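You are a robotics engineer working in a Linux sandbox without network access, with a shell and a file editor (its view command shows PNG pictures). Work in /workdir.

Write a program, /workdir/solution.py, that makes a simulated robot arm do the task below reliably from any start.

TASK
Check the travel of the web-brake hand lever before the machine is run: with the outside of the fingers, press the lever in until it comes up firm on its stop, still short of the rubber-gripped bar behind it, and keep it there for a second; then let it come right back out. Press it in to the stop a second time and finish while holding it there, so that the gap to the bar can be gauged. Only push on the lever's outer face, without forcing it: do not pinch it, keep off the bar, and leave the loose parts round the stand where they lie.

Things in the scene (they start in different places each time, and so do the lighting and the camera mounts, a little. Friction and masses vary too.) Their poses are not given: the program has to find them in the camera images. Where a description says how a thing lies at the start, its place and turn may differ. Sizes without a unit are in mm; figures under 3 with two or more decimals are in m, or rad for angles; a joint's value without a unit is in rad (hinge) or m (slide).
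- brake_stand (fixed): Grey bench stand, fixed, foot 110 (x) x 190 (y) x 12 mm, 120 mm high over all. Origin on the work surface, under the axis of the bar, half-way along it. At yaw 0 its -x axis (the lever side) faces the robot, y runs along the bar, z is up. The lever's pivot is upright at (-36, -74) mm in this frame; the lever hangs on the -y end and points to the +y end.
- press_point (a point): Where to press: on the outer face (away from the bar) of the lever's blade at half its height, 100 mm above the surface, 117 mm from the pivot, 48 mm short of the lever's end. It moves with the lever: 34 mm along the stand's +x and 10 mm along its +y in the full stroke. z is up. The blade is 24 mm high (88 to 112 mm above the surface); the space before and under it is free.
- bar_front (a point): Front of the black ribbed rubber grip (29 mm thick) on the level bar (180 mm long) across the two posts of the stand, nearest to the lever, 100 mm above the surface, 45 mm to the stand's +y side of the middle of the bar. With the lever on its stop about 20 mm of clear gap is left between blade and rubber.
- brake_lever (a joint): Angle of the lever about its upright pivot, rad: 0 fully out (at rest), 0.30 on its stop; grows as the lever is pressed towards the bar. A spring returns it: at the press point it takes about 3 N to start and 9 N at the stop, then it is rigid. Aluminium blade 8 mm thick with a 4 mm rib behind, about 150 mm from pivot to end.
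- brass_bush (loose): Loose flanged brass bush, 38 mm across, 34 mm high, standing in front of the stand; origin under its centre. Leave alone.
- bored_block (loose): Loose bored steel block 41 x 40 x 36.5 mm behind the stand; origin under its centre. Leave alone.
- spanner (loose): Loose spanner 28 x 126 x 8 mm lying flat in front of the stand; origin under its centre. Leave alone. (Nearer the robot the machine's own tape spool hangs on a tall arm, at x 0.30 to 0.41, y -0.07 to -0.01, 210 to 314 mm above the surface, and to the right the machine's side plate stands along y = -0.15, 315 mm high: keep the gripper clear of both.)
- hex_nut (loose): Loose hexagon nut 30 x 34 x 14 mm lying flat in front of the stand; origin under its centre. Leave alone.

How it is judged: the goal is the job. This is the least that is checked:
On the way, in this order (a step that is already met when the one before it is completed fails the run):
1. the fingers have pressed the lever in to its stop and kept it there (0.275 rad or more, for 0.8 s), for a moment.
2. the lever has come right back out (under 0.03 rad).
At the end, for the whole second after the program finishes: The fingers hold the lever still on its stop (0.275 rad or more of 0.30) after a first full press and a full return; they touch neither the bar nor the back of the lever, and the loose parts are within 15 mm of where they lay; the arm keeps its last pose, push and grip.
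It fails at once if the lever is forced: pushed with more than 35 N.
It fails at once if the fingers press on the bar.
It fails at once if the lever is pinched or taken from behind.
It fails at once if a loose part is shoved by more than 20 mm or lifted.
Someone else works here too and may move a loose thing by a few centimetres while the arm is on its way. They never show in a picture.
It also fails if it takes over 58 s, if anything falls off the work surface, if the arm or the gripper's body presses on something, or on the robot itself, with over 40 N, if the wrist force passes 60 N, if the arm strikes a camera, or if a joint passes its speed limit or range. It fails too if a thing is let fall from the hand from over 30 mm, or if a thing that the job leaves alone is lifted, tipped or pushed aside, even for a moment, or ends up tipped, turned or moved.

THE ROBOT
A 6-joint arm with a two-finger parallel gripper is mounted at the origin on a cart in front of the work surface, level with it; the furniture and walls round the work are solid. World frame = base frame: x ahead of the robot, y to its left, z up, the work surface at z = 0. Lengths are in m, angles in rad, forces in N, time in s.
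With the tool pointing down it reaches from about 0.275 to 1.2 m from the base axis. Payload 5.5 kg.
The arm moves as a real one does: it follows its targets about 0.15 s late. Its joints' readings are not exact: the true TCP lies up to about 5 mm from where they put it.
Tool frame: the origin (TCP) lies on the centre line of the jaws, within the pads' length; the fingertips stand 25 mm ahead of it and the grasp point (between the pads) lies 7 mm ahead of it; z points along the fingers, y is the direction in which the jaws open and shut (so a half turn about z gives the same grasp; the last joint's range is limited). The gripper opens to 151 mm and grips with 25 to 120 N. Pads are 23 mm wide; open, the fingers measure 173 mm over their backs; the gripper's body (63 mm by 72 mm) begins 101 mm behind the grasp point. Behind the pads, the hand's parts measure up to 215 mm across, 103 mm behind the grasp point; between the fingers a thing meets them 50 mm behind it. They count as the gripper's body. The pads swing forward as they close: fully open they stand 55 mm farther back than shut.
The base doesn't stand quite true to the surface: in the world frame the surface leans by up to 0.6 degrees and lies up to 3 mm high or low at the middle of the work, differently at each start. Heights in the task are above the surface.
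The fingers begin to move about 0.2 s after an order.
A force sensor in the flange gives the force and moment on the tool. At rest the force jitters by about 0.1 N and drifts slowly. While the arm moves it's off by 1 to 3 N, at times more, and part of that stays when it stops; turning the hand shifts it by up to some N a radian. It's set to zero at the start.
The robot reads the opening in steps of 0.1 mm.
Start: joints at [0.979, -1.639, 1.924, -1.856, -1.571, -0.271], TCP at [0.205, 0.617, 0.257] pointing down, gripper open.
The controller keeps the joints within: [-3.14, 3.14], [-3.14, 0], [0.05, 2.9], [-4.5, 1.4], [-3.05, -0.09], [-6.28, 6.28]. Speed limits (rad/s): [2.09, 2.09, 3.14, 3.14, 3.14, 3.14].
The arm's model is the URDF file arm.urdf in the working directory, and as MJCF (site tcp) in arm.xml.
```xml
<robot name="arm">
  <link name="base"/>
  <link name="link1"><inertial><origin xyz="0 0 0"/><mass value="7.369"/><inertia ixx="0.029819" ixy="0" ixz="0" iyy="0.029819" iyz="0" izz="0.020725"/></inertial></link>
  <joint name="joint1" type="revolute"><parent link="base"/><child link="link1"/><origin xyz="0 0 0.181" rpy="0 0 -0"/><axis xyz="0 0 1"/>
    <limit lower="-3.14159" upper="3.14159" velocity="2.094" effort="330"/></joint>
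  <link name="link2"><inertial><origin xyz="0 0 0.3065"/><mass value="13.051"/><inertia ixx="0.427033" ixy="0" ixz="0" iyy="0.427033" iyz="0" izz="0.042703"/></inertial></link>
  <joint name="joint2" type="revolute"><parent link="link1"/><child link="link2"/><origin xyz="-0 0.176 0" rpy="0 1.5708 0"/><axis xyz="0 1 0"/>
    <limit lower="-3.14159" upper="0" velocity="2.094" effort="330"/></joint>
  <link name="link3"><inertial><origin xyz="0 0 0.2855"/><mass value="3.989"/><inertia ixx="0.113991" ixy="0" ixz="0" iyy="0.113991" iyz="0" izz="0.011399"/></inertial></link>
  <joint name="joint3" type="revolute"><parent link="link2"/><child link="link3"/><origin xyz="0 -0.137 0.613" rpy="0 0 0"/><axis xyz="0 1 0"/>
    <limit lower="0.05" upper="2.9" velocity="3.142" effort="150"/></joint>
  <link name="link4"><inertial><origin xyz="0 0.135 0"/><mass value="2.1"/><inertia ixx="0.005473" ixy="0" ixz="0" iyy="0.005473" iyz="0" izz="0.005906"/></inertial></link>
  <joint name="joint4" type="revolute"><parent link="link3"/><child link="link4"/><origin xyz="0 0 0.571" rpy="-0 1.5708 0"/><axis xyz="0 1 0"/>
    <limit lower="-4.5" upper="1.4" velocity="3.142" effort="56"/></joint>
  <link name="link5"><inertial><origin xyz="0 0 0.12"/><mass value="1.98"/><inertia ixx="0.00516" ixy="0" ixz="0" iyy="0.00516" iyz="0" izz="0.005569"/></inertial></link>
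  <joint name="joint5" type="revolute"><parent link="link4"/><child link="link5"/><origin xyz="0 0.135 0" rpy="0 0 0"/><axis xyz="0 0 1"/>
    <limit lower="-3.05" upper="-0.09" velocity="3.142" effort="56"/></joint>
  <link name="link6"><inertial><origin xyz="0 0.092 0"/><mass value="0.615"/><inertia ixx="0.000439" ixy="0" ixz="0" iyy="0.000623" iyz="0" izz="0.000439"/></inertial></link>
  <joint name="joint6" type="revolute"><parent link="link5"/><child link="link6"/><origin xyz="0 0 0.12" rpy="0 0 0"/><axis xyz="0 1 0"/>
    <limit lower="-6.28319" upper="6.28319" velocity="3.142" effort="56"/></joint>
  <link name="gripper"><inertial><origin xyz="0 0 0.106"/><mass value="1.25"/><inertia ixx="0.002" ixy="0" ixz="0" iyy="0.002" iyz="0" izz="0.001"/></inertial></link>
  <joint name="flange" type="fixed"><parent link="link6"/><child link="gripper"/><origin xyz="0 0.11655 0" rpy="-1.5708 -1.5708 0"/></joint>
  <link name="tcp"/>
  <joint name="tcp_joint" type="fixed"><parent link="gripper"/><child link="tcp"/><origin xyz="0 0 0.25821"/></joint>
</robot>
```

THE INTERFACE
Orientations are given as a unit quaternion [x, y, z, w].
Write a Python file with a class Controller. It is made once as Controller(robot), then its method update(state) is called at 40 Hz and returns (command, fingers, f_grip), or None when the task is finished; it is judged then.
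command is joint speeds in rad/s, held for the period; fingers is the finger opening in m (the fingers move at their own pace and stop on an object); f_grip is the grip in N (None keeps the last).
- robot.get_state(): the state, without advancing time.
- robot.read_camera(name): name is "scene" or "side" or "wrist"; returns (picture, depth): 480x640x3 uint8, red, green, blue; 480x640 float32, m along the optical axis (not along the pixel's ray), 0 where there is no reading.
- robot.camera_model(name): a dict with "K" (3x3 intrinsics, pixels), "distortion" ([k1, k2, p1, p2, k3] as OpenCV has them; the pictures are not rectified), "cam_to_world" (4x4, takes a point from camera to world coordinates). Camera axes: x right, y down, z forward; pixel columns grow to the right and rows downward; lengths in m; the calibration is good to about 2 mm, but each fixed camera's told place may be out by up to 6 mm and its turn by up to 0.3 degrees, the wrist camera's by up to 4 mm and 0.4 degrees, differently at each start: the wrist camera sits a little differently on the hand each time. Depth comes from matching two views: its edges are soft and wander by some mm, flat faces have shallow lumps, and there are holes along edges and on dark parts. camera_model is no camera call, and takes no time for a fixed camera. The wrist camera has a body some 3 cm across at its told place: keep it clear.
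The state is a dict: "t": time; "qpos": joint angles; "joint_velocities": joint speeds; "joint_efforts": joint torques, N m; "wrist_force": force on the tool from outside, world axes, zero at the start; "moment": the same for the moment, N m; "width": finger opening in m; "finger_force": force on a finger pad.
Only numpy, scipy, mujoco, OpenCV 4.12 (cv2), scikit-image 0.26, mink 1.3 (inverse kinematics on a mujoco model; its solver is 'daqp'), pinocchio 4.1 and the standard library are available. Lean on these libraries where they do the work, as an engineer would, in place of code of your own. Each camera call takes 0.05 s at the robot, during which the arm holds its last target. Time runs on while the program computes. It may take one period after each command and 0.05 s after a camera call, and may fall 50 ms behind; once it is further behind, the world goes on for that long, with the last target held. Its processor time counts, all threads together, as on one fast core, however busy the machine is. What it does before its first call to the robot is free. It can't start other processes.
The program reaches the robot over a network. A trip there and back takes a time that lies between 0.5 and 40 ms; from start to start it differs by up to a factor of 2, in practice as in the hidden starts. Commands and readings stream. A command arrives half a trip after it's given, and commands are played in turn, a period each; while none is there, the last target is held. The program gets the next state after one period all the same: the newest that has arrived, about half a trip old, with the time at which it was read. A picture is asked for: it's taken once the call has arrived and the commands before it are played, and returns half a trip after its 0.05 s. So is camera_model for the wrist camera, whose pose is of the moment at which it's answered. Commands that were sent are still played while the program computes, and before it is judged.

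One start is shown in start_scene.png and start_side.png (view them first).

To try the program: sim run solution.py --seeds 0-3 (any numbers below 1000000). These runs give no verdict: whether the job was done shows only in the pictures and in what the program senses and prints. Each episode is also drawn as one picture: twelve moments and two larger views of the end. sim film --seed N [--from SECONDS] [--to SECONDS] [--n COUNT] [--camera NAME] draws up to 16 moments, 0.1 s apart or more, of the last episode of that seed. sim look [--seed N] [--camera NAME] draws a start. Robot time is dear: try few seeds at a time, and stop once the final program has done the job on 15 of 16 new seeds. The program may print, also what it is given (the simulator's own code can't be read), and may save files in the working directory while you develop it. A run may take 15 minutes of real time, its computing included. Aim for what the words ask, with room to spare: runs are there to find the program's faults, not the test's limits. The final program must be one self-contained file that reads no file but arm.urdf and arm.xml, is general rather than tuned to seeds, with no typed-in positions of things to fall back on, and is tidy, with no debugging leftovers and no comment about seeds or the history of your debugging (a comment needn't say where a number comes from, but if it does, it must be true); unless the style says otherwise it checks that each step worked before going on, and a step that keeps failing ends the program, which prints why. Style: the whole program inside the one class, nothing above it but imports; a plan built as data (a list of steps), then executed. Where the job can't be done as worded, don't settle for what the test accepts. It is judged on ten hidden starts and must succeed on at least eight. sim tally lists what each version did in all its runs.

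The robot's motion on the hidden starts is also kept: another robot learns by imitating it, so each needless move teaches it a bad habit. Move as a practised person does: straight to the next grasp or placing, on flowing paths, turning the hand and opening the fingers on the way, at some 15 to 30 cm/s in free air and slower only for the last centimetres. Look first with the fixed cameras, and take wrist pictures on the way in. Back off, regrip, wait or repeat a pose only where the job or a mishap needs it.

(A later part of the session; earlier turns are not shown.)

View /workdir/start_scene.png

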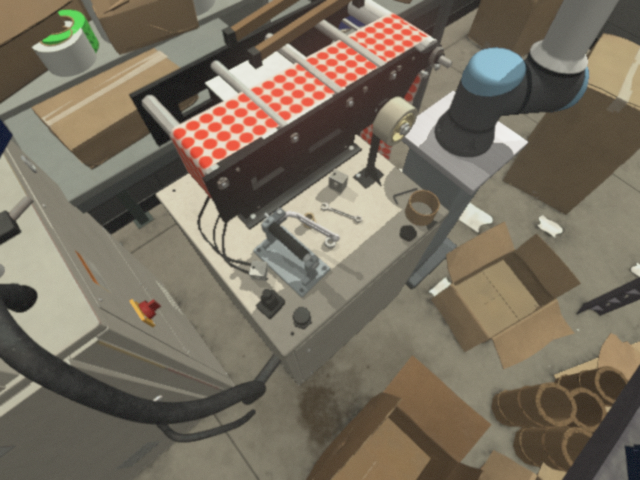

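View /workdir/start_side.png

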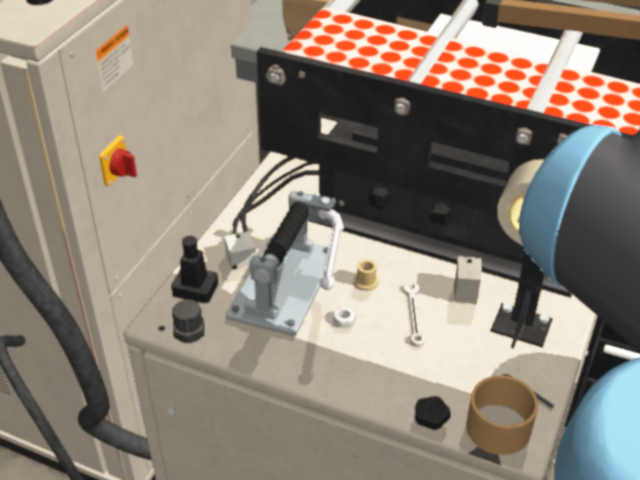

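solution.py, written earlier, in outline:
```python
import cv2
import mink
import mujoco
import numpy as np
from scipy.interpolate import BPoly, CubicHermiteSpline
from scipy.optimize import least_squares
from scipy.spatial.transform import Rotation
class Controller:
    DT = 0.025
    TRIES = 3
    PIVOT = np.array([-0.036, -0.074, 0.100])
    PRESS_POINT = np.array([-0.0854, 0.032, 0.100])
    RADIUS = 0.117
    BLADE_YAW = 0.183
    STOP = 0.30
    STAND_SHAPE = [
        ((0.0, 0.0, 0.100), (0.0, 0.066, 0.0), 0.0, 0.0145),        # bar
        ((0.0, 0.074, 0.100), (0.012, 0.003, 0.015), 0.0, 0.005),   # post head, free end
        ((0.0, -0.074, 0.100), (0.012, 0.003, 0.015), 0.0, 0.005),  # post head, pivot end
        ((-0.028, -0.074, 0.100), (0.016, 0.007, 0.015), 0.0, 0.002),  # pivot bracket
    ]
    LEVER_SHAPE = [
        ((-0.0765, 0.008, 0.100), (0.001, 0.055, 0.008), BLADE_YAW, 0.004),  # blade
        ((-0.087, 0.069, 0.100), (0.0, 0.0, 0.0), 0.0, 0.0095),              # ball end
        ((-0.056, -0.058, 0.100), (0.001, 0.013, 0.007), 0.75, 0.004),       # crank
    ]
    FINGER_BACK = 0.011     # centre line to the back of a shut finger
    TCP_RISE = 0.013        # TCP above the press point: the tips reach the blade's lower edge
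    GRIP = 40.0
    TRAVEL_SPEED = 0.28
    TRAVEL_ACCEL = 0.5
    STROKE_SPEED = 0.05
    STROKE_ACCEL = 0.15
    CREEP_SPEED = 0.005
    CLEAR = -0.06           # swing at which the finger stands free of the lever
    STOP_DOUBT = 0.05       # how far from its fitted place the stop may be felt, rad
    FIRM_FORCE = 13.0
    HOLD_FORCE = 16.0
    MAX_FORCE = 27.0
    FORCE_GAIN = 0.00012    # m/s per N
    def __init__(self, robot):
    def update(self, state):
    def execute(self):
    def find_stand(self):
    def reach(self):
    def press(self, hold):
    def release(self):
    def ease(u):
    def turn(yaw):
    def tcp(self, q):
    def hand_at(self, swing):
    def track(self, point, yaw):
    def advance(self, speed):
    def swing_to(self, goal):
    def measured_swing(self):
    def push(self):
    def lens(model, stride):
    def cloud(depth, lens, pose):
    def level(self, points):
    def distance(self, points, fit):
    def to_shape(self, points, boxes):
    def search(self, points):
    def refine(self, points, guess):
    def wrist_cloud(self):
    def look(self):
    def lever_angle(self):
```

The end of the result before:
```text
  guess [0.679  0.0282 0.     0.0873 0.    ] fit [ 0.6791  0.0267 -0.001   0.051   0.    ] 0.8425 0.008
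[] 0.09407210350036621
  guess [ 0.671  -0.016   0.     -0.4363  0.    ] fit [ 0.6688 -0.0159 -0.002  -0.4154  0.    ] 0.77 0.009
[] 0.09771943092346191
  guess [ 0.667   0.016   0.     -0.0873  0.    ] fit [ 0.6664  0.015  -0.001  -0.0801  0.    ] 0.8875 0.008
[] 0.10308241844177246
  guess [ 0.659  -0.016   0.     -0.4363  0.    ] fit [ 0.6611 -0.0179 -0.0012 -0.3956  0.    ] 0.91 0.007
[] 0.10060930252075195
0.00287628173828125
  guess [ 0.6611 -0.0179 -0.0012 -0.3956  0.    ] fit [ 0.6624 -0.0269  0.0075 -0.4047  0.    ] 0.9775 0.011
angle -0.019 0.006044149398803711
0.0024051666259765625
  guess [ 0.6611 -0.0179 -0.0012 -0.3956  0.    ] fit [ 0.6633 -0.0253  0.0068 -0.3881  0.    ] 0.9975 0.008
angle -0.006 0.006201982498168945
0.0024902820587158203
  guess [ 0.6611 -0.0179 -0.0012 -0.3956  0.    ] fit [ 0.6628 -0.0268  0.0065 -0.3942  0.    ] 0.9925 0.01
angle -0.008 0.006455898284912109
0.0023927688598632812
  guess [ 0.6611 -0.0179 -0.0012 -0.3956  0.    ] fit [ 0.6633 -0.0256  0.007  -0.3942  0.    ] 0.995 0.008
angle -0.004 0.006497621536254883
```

```bash
cd /workdir; cat > tail.txt <<'E'


Base = Controller
class Controller(Base):
    def update(s, st):
        import pickle, os
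        if not hasattr(s,'log'): s.log=[]
        r=Base.update(s,st)
        ok=s.swing is not None
        s.log.append(dict(st=st,cmd=s.swing if ok else np.nan,ms=s.measured_swing() if ok else np.nan,F=s.push() if ok else np.nan,fit=None if s.fit is None else s.fit.copy(),p=s.tcp(st['qpos'])[:3,3],pt=s.tcp(s.target.q)[:3,3]))
        if r is None:
            pickle.dump(s.log,open('data/log.pkl','wb')); print(s.log[1]['fit'],s.fit,s.force_zero)
        return r
    def refine(s,p,g):
        r=Base.refine(s,p,g); print('cover',r[1]); return r
E
cat > show.py <<'E'
import pickle,numpy as np,sys
np.set_printoptions(precision=1,suppress=True)
L=pickle.load(open('data/log.pkl','rb'));n=int(sys.argv[1])
for a,b in list(zip(L,L[1:]))[::n]:
    dt=b['st']['t']-a['st']['t']
    print(f"{b['st']['t']:.2f} v={np.linalg.norm(b['p']-a['p'])/max(dt,1e-3)*1e3:.0f} cmd={b['cmd']*117:.2f} ms={b['ms']*117:.2f} F={b['F']:.1f}",b['st']['wrist_force'],b['p']*1e3,round(b['st']['width']*1e3,1),round(b['st']['finger_force'],1))
E
cat solution.py tail.txt > dbg.py; sim run dbg.py --seeds 0; python3 show.py 3
```

```text
seed 0: ran (12.52 s)
  peaks (forces smoothed over 0.04 s; joint_speed as a share of its limit): {'wrist_N': 29.23, 'joint_speed': 0.31}
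  printed:
    cover 0.91
    cover 0.9925
    On the stop: 0.296 rad, 17.3 N
    Right out: -0.008 rad, -1.1 N
    On the stop: 0.296 rad, 19.3 N
    Done: the lever is held on its stop.
    [ 0.6610861  -0.01785666 -0.00117884 -0.39555891  0.        ] [ 0.6637163  -0.02602951  0.006985   -0.38664562  0.        ] [-1.50304462  0.0095078  -0.54659613]
seed 0 drawn, picture: /workdir/pics/film_6_0.png
1 run
0.23 v=0 cmd=nan ms=nan F=nan [ 0.2  0.  -0.1] [205.  616.9 257. ] 150.8 0.0
0.30 v=2 cmd=nan ms=nan F=nan [-0.2  0.1  0. ] [205.  616.8 257. ] 150.8 0.0
0.38 v=13 cmd=nan ms=nan F=nan [-0.5  0.7  0.5] [205.2 616.3 256.9] 150.8 0.0
0.45 v=40 cmd=nan ms=nan F=nan [-0.4  0.8 -0.2] [206.1 614.2 256.5] 150.2 0.0
0.53 v=74 cmd=nan ms=nan F=nan [-0.8  1.  -0.7] [208.  610.  255.7] 142.7 0.0
0.60 v=112 cmd=nan ms=nan F=nan [-0.9  0.8 -0.3] [210.8 603.3 254.3] 133.2 0.0
0.68 v=147 cmd=nan ms=nan F=nan [-1.7  1.6 -0.1] [214.8 594.2 252.6] 121.6 0.0
0.75 v=185 cmd=nan ms=nan F=nan [-1.5  0.9  0.5] [219.8 582.6 250.4] 108.2 0.0
0.82 v=223 cmd=nan ms=nan F=nan [-1.2  1.   0.3] [226.  568.4 247.7] 93.1 0.0
0.90 v=254 cmd=nan ms=nan F=nan [-0.7  0.7 -0.6] [233.2 551.9 244.5] 79.2 0.0
0.97 v=270 cmd=nan ms=nan F=nan [-1.1  0.5 -0.5] [241.1 533.8 241. ] 67.2 0.0
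1.05 v=276 cmd=nan ms=nan F=nan [-0.4  0.5 -0.4] [249.1 515.2 237.4] 55.1 0.0
1.12 v=279 cmd=nan ms=nan F=nan [-0.4  0.9 -0.2] [257.4 496.4 233.7] 43.2 0.0
1.20 v=280 cmd=nan ms=nan F=nan [ 0.4  1.2 -0.7] [265.7 477.5 230. ] 31.2 0.0
1.27 v=280 cmd=nan ms=nan F=nan [-0.9  0.3  0.2] [274.  458.6 226.3] 19.1 0.0
1.35 v=280 cmd=nan ms=nan F=nan [-0.9  0.7 -1.2] [282.4 439.8 222.5] 7.2 0.0
1.43 v=279 cmd=nan ms=nan F=nan [-0.3  0.3 -1. ] [290.9 420.9 218.8] 0.1 0.0
1.50 v=280 cmd=nan ms=nan F=nan [-0.5  1.6 -0.2] [299.4 402.1 214.9] 0.0 0.0
1.57 v=280 cmd=nan ms=nan F=nan [-1.1  0.8 -0. ] [308.  383.4 211.1] -0.0 0.0
1.65 v=280 cmd=nan ms=nan F=nan [-0.1  1.4 -0.1] [316.7 364.7 207.3] 0.0 0.0
1.73 v=280 cmd=nan ms=nan F=nan [-0.5  1.2 -0.6] [325.5 346.  203.4] 0.0 0.0
1.80 v=280 cmd=nan ms=nan F=nan [-1.2  0.4 -0.4] [334.5 327.5 199.5] 0.0 0.0
1.88 v=279 cmd=nan ms=nan F=nan [-0.6  0.5 -0.4] [343.6 309.  195.6] -0.0 0.0
1.95 v=279 cmd=nan ms=nan F=nan [ 0.2  0.9 -0.7] [352.8 290.5 191.7] -0.0 0.0
2.02 v=280 cmd=nan ms=nan F=nan [-0.2  1.  -0.9] [362.2 272.2 187.7] 0.0 0.0
2.10 v=279 cmd=nan ms=nan F=nan [-1.4  0.4  0.2] [371.8 254.  183.7] 0.0 0.0
2.17 v=280 cmd=nan ms=nan F=nan [-1.9  0.5 -0.2] [381.5 235.9 179.6] -0.0 0.0
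2.25 v=279 cmd=nan ms=nan F=nan [-1.1  0.4  0.6] [391.6 218.  175.4] 0.0 0.0
2.33 v=277 cmd=nan ms=nan F=nan [-1.1  0.7 -0. ] [401.8 200.3 171.2] 0.0 0.0
2.40 v=270 cmd=nan ms=nan F=nan [-1.1  0.4 -0.9] [412.2 183.2 167.1] 0.0 0.0
2.48 v=260 cmd=nan ms=nan F=nan [-1.6  0.3 -0.5] [422.5 166.9 163. ] 0.0 0.0
2.55 v=249 cmd=nan ms=nan F=nan [-1.1  0.1 -0.3] [432.7 151.4 159. ] 0.0 0.0
2.62 v=238 cmd=nan ms=nan F=nan [-1.2 -0.2 -0.5] [442.9 136.9 155.2] 0.0 0.0
2.70 v=227 cmd=nan ms=nan F=nan [-1.4  0.6 -1.1] [453.  123.4 151.4] 0.0 0.0
2.77 v=215 cmd=nan ms=nan F=nan [-1.1  0.7 -1.1] [463.  110.9 147.7] 0.0 0.0
2.85 v=204 cmd=nan ms=nan F=nan [-1.2 -0.7  0.1] [472.9  99.4 144.1] 0.0 0.0
3.02 v=180 cmd=nan ms=nan F=nan [-0.2 -2.1 -0.3] [494.1  78.  136.7] 0.0 0.0
3.09 v=83 cmd=nan ms=nan F=nan [-1.6  1.3 -0.1] [499.6  72.9 134.8] -0.0 0.0
3.17 v=111 cmd=nan ms=nan F=nan [-2.3  1.  -0.7] [505.   68.4 133. ] -0.0 0.0
3.24 v=139 cmd=nan ms=nan F=nan [-1.6  0.3  0.2] [512.7  62.5 131.2] -0.0 0.0
3.32 v=146 cmd=nan ms=nan F=nan [-1.4 -0.4 -0.2] [521.5  56.2 129.6] 0.0 0.0
3.39 v=142 cmd=nan ms=nan F=nan [-2.  0.  0.] [530.4  50.4 128.1] -0.0 0.0
3.47 v=132 cmd=nan ms=nan F=nan [-2.   0.7  0.1] [539.2  45.4 126.9] 0.0 0.0
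3.54 v=119 cmd=nan ms=nan F=nan [-1.2  0.  -1. ] [547.5  41.6 125.7] 0.0 0.0
3.62 v=104 cmd=nan ms=nan F=nan [-1.6 -0.6 -1.1] [555.1  38.9 124.6] -0.0 0.0
3.69 v=91 cmd=nan ms=nan F=nan [-1.6 -0.  -0.3] [562.   37.4 123.4] 0.0 0.0
3.77 v=79 cmd=-5.77 ms=-17.08 F=-0.3 [-1.3 -0.3  0. ] [568.1  36.6 122.3] -0.0 0.0
3.84 v=65 cmd=-2.02 ms=-12.32 F=-0.5 [-1.   0.  -0.1] [573.3  36.5 121.3] 0.0 0.0
3.92 v=51 cmd=1.73 ms=-8.50 F=0.2 [-1.5  0.6 -0.8] [577.3  36.8 120.5] -0.0 0.0
3.99 v=51 cmd=5.48 ms=-4.84 F=0.5 [-1.8  1.   0.4] [581.   37.3 120.2] 0.0 0.0
4.07 v=51 cmd=9.23 ms=-1.12 F=0.0 [-1.4  0.5  0.5] [584.8  37.9 120.1] 0.0 0.0
4.14 v=49 cmd=12.98 ms=2.44 F=3.1 [-4.9 -0.4  2.8] [588.4  38.3 120. ] -0.0 1.8
4.22 v=51 cmd=16.56 ms=6.15 F=2.8 [-4.6 -0.1  3.8] [592.2  38.7 120. ] -0.0 2.1
4.29 v=50 cmd=19.71 ms=9.85 F=4.1 [-5.8  0.3  3.8] [596.   39.  119.9] -0.0 2.4
4.37 v=49 cmd=22.43 ms=13.47 F=4.8 [-6.7  0.2  3.8] [599.7  39.1 119.9] -0.0 2.7
4.44 v=44 cmd=24.71 ms=16.83 F=4.1 [-6. -0.  5.] [603.1  39.1 119.9] -0.0 2.9
4.52 v=39 cmd=26.56 ms=19.81 F=4.7 [-6.7  0.   5.4] [606.2  39.1 119.9] -0.0 3.1
4.59 v=33 cmd=27.96 ms=22.39 F=4.8 [-6.7  0.2  5.5] [608.9  39.  119.9] -0.0 3.3
4.67 v=27 cmd=28.92 ms=24.55 F=5.2 [-7.3 -0.1  5.5] [611.1  38.8 119.9] -0.0 3.4
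4.74 v=21 cmd=29.42 ms=26.27 F=5.2 [-7.2  0.2  5.5] [612.8  38.7 119.9] -0.0 3.5
4.82 v=15 cmd=29.80 ms=27.49 F=5.4 [-7.2  0.5  5.3] [614.1  38.6 119.9] -0.0 3.6
4.89 v=10 cmd=30.17 ms=28.33 F=5.5 [-7.3  0.7  5.4] [614.9  38.5 119.8] -0.0 3.7
4.97 v=7 cmd=30.55 ms=28.90 F=5.7 [-7.6  0.6  5.6] [615.5  38.5 119.8] -0.0 3.7
5.04 v=6 cmd=30.92 ms=29.33 F=5.6 [-7.7  0.3  5.7] [616.   38.4 119.8] -0.0 3.7
5.12 v=5 cmd=31.30 ms=29.73 F=5.9 [-7.9  0.4  5.7] [616.4  38.4 119.8] -0.0 3.8
5.19 v=6 cmd=31.67 ms=30.13 F=5.8 [-8.1 -0.1  6.1] [616.8  38.3 119.9] -0.0 3.8
5.27 v=5 cmd=32.05 ms=30.50 F=5.5 [-7.7  0.1  6.3] [617.2  38.3 119.8] -0.0 3.8
5.34 v=5 cmd=32.42 ms=30.86 F=5.9 [-7.8  0.6  6. ] [617.5  38.3 119.8] -0.0 3.8
5.42 v=5 cmd=32.80 ms=31.23 F=6.0 [-7.9  0.7  5.9] [617.9  38.2 119.8] -0.0 3.9
5.49 v=5 cmd=33.17 ms=31.61 F=5.6 [-7.6  0.3  6.3] [618.3  38.2 119.8] -0.0 3.9
5.57 v=5 cmd=33.55 ms=31.97 F=5.8 [-7.9  0.3  6.2] [618.7  38.1 119.8] -0.0 3.9
5.64 v=5 cmd=33.92 ms=32.34 F=6.1 [-8.1  0.7  6. ] [619.   38.1 119.8] -0.0 4.0
5.72 v=5 cmd=34.30 ms=32.71 F=5.6 [-7.6  0.4  6. ] [619.4  38.  119.8] -0.0 4.0
5.79 v=5 cmd=34.67 ms=33.09 F=5.6 [-7.7  0.4  6.5] [619.8  37.9 119.8] -0.0 4.0
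5.87 v=5 cmd=35.05 ms=33.47 F=5.8 [-7.7  0.9  6.5] [620.2  37.9 119.8] -0.0 4.0
5.94 v=6 cmd=35.42 ms=33.84 F=5.7 [-7.7  0.6  6.2] [620.6  37.8 119.8] -0.0 4.1
6.02 v=5 cmd=35.80 ms=34.20 F=6.2 [-8.   1.1  6.4] [620.9  37.8 119.8] -0.0 4.1
6.09 v=5 cmd=36.17 ms=34.57 F=6.1 [-7.8  1.1  6.1] [621.3  37.7 119.8] -0.0 4.1
6.17 v=5 cmd=36.55 ms=34.95 F=6.4 [-8.2  1.1  6.5] [621.7  37.7 119.8] -0.0 4.2
6.24 v=5 cmd=36.92 ms=35.32 F=6.3 [-8.1  1.   6.2] [622.1  37.6 119.8] -0.0 4.2
6.32 v=3 cmd=37.30 ms=35.58 F=8.9 [-10.9   1.5   8.7] [622.3  37.6 119.8] -0.0 5.6
6.39 v=3 cmd=37.67 ms=35.78 F=11.3 [-13.5   1.8  11.1] [622.5  37.5 119.7] -0.0 7.0
6.47 v=3 cmd=37.81 ms=35.98 F=14.4 [-16.7   2.4  13.7] [622.7  37.5 119.7] 0.0 8.3
6.54 v=2 cmd=37.81 ms=36.16 F=16.8 [-19.3   2.8  15.9] [622.9  37.5 119.6] 0.0 9.7
6.62 v=1 cmd=37.79 ms=36.29 F=18.5 [-20.9   3.4  17.3] [623.   37.5 119.6] 0.0 10.5
6.69 v=1 cmd=37.77 ms=36.33 F=18.9 [-21.5   3.4  17.8] [623.1  37.5 119.6] 0.0 10.8
6.77 v=1 cmd=37.74 ms=36.34 F=19.1 [-21.6   3.3  17.8] [623.1  37.5 119.6] 0.0 10.8
6.84 v=1 cmd=37.71 ms=36.33 F=19.1 [-21.6   3.5  17.6] [623.1  37.5 119.6] 0.0 10.7
6.92 v=0 cmd=37.69 ms=36.32 F=18.9 [-21.4   3.3  17.5] [623.1  37.5 119.6] 0.0 10.6
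6.99 v=0 cmd=37.66 ms=36.32 F=18.6 [-21.    3.4  17.4] [623.1  37.5 119.6] 0.0 10.5
7.07 v=0 cmd=37.64 ms=36.31 F=18.5 [-21.    3.3  17.2] [623.1  37.5 119.6] 0.0 10.5
7.14 v=0 cmd=37.62 ms=36.29 F=18.3 [-20.8   3.3  17.2] [623.   37.5 119.6] 0.0 10.4
7.22 v=1 cmd=37.60 ms=36.27 F=18.3 [-20.7   3.3  16.9] [623.   37.5 119.6] 0.0 10.3
7.29 v=1 cmd=37.58 ms=36.26 F=18.2 [-20.6   3.4  16.6] [623.   37.5 119.6] 0.0 10.2
7.37 v=1 cmd=37.56 ms=36.25 F=17.9 [-20.3   3.3  16.5] [623.   37.5 119.6] 0.0 10.1
7.44 v=0 cmd=37.54 ms=36.24 F=17.7 [-20.2   3.   16.3] [623.   37.5 119.6] 0.0 10.0
7.52 v=1 cmd=37.53 ms=36.23 F=17.3 [-19.8   3.   16.3] [623.   37.5 119.7] 0.0 10.0
7.68 v=0 cmd=37.28 ms=36.21 F=17.2 [-19.6   3.   16.1] [623.   37.5 119.7] 0.0 9.8
7.76 v=1 cmd=36.03 ms=36.22 F=17.1 [-19.4   3.2  15.9] [623.   37.5 119.7] 0.0 9.8
7.83 v=3 cmd=33.87 ms=36.08 F=15.6 [-17.7   2.7  15.1] [622.8  37.5 119.7] 0.0 9.0
7.91 v=9 cmd=30.97 ms=35.61 F=8.8 [-10.4   1.9   8.9] [622.4  37.6 119.7] -0.0 5.6
7.98 v=23 cmd=27.46 ms=34.43 F=5.3 [-7.3  0.2  5.2] [621.2  37.7 119.8] -0.0 3.8
8.06 v=34 cmd=23.52 ms=32.21 F=4.5 [-6.1  0.7  4.8] [618.9  38.  119.8] -0.0 3.6
8.13 v=43 cmd=19.29 ms=29.26 F=4.5 [-6.3  0.2  4.4] [615.9  38.4 119.8] -0.0 3.4
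8.21 v=50 cmd=14.93 ms=25.75 F=5.0 [-6.6  0.5  4.7] [612.3  38.7 119.8] -0.0 3.1
8.28 v=54 cmd=10.60 ms=21.87 F=3.6 [-5.1  0.5  3.4] [608.3  39.  119.8] -0.0 2.8
8.36 v=57 cmd=6.45 ms=17.71 F=3.1 [-4.9 -0.8  2.7] [604.1  39.1 119.8] -0.0 2.5
8.43 v=58 cmd=2.64 ms=13.48 F=3.2 [-4.8 -0.4  2.3] [599.7  39.1 119.8] -0.0 2.1
8.51 v=57 cmd=-0.68 ms=9.30 F=2.6 [-3.9  1.2  1.4] [595.4  38.9 119.8] -0.0 1.8
8.58 v=52 cmd=-3.36 ms=5.36 F=2.2 [-3.7 -0.1  0.2] [591.4  38.6 119.8] -0.0 1.5
8.66 v=47 cmd=-5.23 ms=1.77 F=2.0 [-3.7 -1.   0. ] [587.7  38.2 119.8] -0.0 1.2
8.73 v=35 cmd=-6.14 ms=-1.18 F=-1.3 [-0.1  0.6  0.2] [584.7  37.8 119.9] -0.0 0.0
8.91 v=21 cmd=-5.92 ms=-5.31 F=-0.2 [-1.3  0.1 -0. ] [580.5  37.2 120. ] -0.0 0.0
8.98 v=5 cmd=-4.80 ms=-5.85 F=0.0 [-1.6 -0.1  0.2] [580.   37.1 120. ] -0.0 0.0
9.06 v=2 cmd=-2.83 ms=-5.90 F=0.4 [-1.9 -0.  -0. ] [579.9  37.1 120. ] 0.0 0.0
9.13 v=11 cmd=-0.02 ms=-5.29 F=0.2 [-1.7  0.1  0.1] [580.5  37.2 120. ] 0.0 0.0
9.21 v=22 cmd=3.58 ms=-3.91 F=0.3 [-1.8 -0.3 -0.1] [581.9  37.4 120. ] 0.0 0.0
9.28 v=34 cmd=7.33 ms=-1.72 F=-0.2 [-1.3  0.1  0.4] [584.2  37.8 120. ] 0.0 0.0
9.36 v=37 cmd=11.08 ms=1.08 F=2.6 [-4.1  0.6  2. ] [587.   38.2 119.9] -0.0 1.7
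9.43 v=48 cmd=14.83 ms=4.43 F=4.0 [-5.6  0.3  3.2] [590.4  38.6 119.9] -0.0 2.0
9.51 v=49 cmd=18.58 ms=8.02 F=3.7 [-5.4  0.3  3. ] [594.1  38.9 119.9] -0.0 2.3
9.58 v=50 cmd=22.15 ms=11.69 F=4.3 [-6.   0.4  4.4] [597.9  39.1 119.9] -0.0 2.6
9.66 v=51 cmd=25.29 ms=15.39 F=4.0 [-6.1 -0.4  4.9] [601.7  39.2 119.9] -0.0 2.9
9.73 v=48 cmd=27.99 ms=19.00 F=4.5 [-6.2  0.5  5. ] [605.4  39.1 119.9] -0.0 3.2
9.81 v=44 cmd=30.26 ms=22.34 F=4.7 [-6.6  0.3  6. ] [608.8  39.  119.9] -0.0 3.4
9.88 v=39 cmd=32.10 ms=25.32 F=5.4 [-7.5  0.2  6.1] [611.9  38.8 119.9] -0.0 3.6
9.96 v=34 cmd=33.49 ms=27.88 F=5.6 [-7.8  0.1  6.4] [614.5  38.6 119.9] -0.0 3.7
10.03 v=27 cmd=34.43 ms=30.02 F=6.3 [-7.9  1.5  5.9] [616.7  38.3 119.9] -0.0 3.9
10.11 v=21 cmd=34.93 ms=31.73 F=6.0 [-7.8  1.1  7.5] [618.4  38.1 119.9] -0.0 4.0
10.18 v=15 cmd=35.30 ms=33.00 F=5.7 [-7.5  0.9  7. ] [619.7  37.9 119.9] -0.0 4.0
10.26 v=10 cmd=35.68 ms=33.84 F=6.0 [-8.1  0.5  7.1] [620.6  37.8 119.9] -0.0 4.1
10.33 v=7 cmd=36.05 ms=34.40 F=5.7 [-7.8  0.5  7.2] [621.1  37.7 119.9] -0.0 4.1
10.41 v=6 cmd=36.43 ms=34.85 F=6.3 [-8.3  0.7  7.5] [621.6  37.7 119.9] -0.0 4.1
10.48 v=5 cmd=36.80 ms=35.24 F=6.1 [-7.9  1.   7.4] [622.   37.6 119.9] -0.0 4.2
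10.56 v=3 cmd=37.18 ms=35.54 F=8.8 [-10.9   1.4   9.5] [622.3  37.6 119.9] -0.0 5.4
10.63 v=3 cmd=37.55 ms=35.75 F=11.0 [-13.3   1.5  11.9] [622.5  37.5 119.8] -0.0 6.8
10.71 v=3 cmd=37.81 ms=35.95 F=13.7 [-16.2   2.   14.2] [622.7  37.5 119.8] 0.0 8.2
10.78 v=3 cmd=37.82 ms=36.12 F=16.3 [-18.8   2.6  15.9] [622.9  37.5 119.7] 0.0 9.3
10.86 v=2 cmd=37.80 ms=36.27 F=18.2 [-20.7   3.2  17.8] [623.   37.5 119.7] 0.0 10.4
10.93 v=0 cmd=37.78 ms=36.34 F=19.0 [-21.6   3.2  18.2] [623.1  37.5 119.6] 0.0 10.8
11.01 v=0 cmd=37.75 ms=36.35 F=19.2 [-21.8   3.4  18.4] [623.1  37.5 119.6] 0.0 10.9
11.08 v=0 cmd=37.72 ms=36.35 F=19.1 [-21.7   3.2  18.2] [623.1  37.5 119.6] 0.0 10.8
```

```bash
cd /workdir; cat > mom.py <<'E'
import pickle,numpy as np
from solution import Controller
np.set_printoptions(precision=2,suppress=True)
L=pickle.load(open('data/log.pkl','rb'));c=Controller(None)
k=[i for i,l in enumerate(L) if np.isfinite(l['cmd'])]
z=k[:6];F0=np.mean([L[i]['st']['wrist_force'] for i in z],0);M0=np.mean([L[i]['st']['moment'] for i in z],0)
for i in k[::8]:
    s=L[i]['st'];R=c.tcp(s['qpos'])[:3,:3];F=R.T@(s['wrist_force']-F0);M=R.T@(s['moment']-M0)
    # Mx = y*Fz - z*Fy
    print(f"{s['t']:.2f} {L[i]['ms']*117:.1f}",F,M,'z from flange (y=11)',round((.011*F[2]-M[0])/F[1]*1e3,1))
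E
python3 mom.py; sim film --seed 0 --from 4 --to 7 --n 4 --camera side; sim film --seed 0 --from 4 --to 7 --n 4 --camera wrist
```

View /workdir/pics/film_6_0.png

```text
3.77 -17.1 [-0.26 -0.12 -0.21] [ 0.01 -0.03  0.  ] z from flange (y=11) 93.2
3.97 -6.1 [ 0.28 -0.82  0.34] [0.08 0.02 0.01] z from flange (y=11) 90.3
4.17 3.7 [-1.09 -4.05 -3.1 ] [ 1.49 -0.36 -0.04] z from flange (y=11) 377.2
4.37 13.5 [-1.55 -5.35 -4.01] [ 2.   -0.63 -0.04] z from flange (y=11) 382.7
4.57 21.6 [-1.75 -5.05 -5.57] [ 2.38 -0.9  -0.02] z from flange (y=11) 482.9
4.77 26.7 [-2.6  -5.81 -5.49] [ 2.63 -0.97 -0.02] z from flange (y=11) 462.6
4.97 28.9 [-2.23 -6.12 -5.78] [ 2.74 -1.05 -0.04] z from flange (y=11) 457.1
5.17 30.0 [-3.27 -6.21 -6.07] [ 2.79 -1.1  -0.05] z from flange (y=11) 459.4
5.37 31.0 [-2.4  -6.22 -6.38] [ 2.86 -1.13 -0.03] z from flange (y=11) 471.1
5.57 32.0 [-2.86 -6.2  -6.41] [ 2.89 -1.16 -0.04] z from flange (y=11) 477.1
5.77 33.0 [-2.59 -6.2  -6.39] [ 2.95 -1.19 -0.05] z from flange (y=11) 486.9
5.97 34.0 [-2.76 -6.03 -6.9 ] [ 2.98 -1.23 -0.04] z from flange (y=11) 507.5
6.17 34.9 [-2.4  -6.77 -6.72] [ 3.05 -1.24 -0.04] z from flange (y=11) 461.8
6.37 35.7 [ -4.1  -11.03 -10.5 ] [ 4.8  -1.87 -0.06] z from flange (y=11) 445.4
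6.57 36.2 [ -7.09 -17.83 -16.3 ] [ 7.33 -2.83 -0.11] z from flange (y=11) 421.0
6.77 36.3 [ -7.44 -19.49 -17.99] [ 7.92 -3.09 -0.12] z from flange (y=11) 416.5
6.97 36.3 [ -7.35 -19.28 -17.55] [ 7.75 -3.02 -0.11] z from flange (y=11) 412.1
7.17 36.3 [ -6.96 -18.73 -17.23] [ 7.58 -2.96 -0.09] z from flange (y=11) 415.0
7.37 36.2 [ -6.79 -18.34 -16.64] [ 7.41 -2.91 -0.1 ] z from flange (y=11) 413.8
7.57 36.2 [ -6.71 -17.71 -16.46] [ 7.27 -2.86 -0.11] z from flange (y=11) 421.0
7.86 36.0 [ -5.36 -13.95 -14.25] [ 5.99 -2.39 -0.07] z from flange (y=11) 440.4
8.06 32.2 [-1.68 -4.81 -5.  ] [ 2.61 -1.11 -0.02] z from flange (y=11) 554.2
8.26 23.2 [-1.41 -3.61 -3.76] [ 2.13 -0.78 -0.03] z from flange (y=11) 600.7
8.46 12.1 [-0.78 -3.1  -2.3 ] [ 1.53 -0.5  -0.02] z from flange (y=11) 500.0
8.66 1.8 [-1.54 -2.31 -0.24] [ 1.   -0.4  -0.01] z from flange (y=11) 435.4
8.96 -5.7 [-0.09 -0.31 -0.19] [ 0.09  0.01 -0.01] z from flange (y=11) 301.9
9.16 -4.9 [ 0.4  -0.25 -0.24] [0.1  0.01 0.01] z from flange (y=11) 403.7
9.36 1.1 [-0.02 -3.01 -2.17] [ 1.29 -0.37 -0.  ] z from flange (y=11) 437.1
9.56 10.5 [-1.01 -4.56 -3.97] [ 1.89 -0.45 -0.04] z from flange (y=11) 423.5
9.76 20.1 [-1.52 -5.09 -5.54] [ 2.4  -0.68 -0.03] z from flange (y=11) 482.6
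9.96 27.9 [-2.77 -6.1  -6.58] [ 2.75 -0.99 -0.05] z from flange (y=11) 463.2
10.16 32.6 [-1.82 -6.27 -7.3 ] [ 2.93 -1.16 -0.03] z from flange (y=11) 479.5
10.36 34.6 [-3.23 -6.11 -7.79] [ 3.01 -1.28 -0.04] z from flange (y=11) 506.0
10.56 35.5 [-3.52 -9.26 -9.69] [ 3.97 -1.63 -0.05] z from flange (y=11) 440.1
10.76 36.1 [ -6.27 -15.84 -15.31] [ 6.53 -2.51 -0.1 ] z from flange (y=11) 422.9
10.96 36.4 [ -7.39 -19.56 -18.38] [ 7.94 -3.05 -0.11] z from flange (y=11) 416.4
picture: /workdir/pics/part_0_0.png
picture: /workdir/pics/part_1_0.png
```

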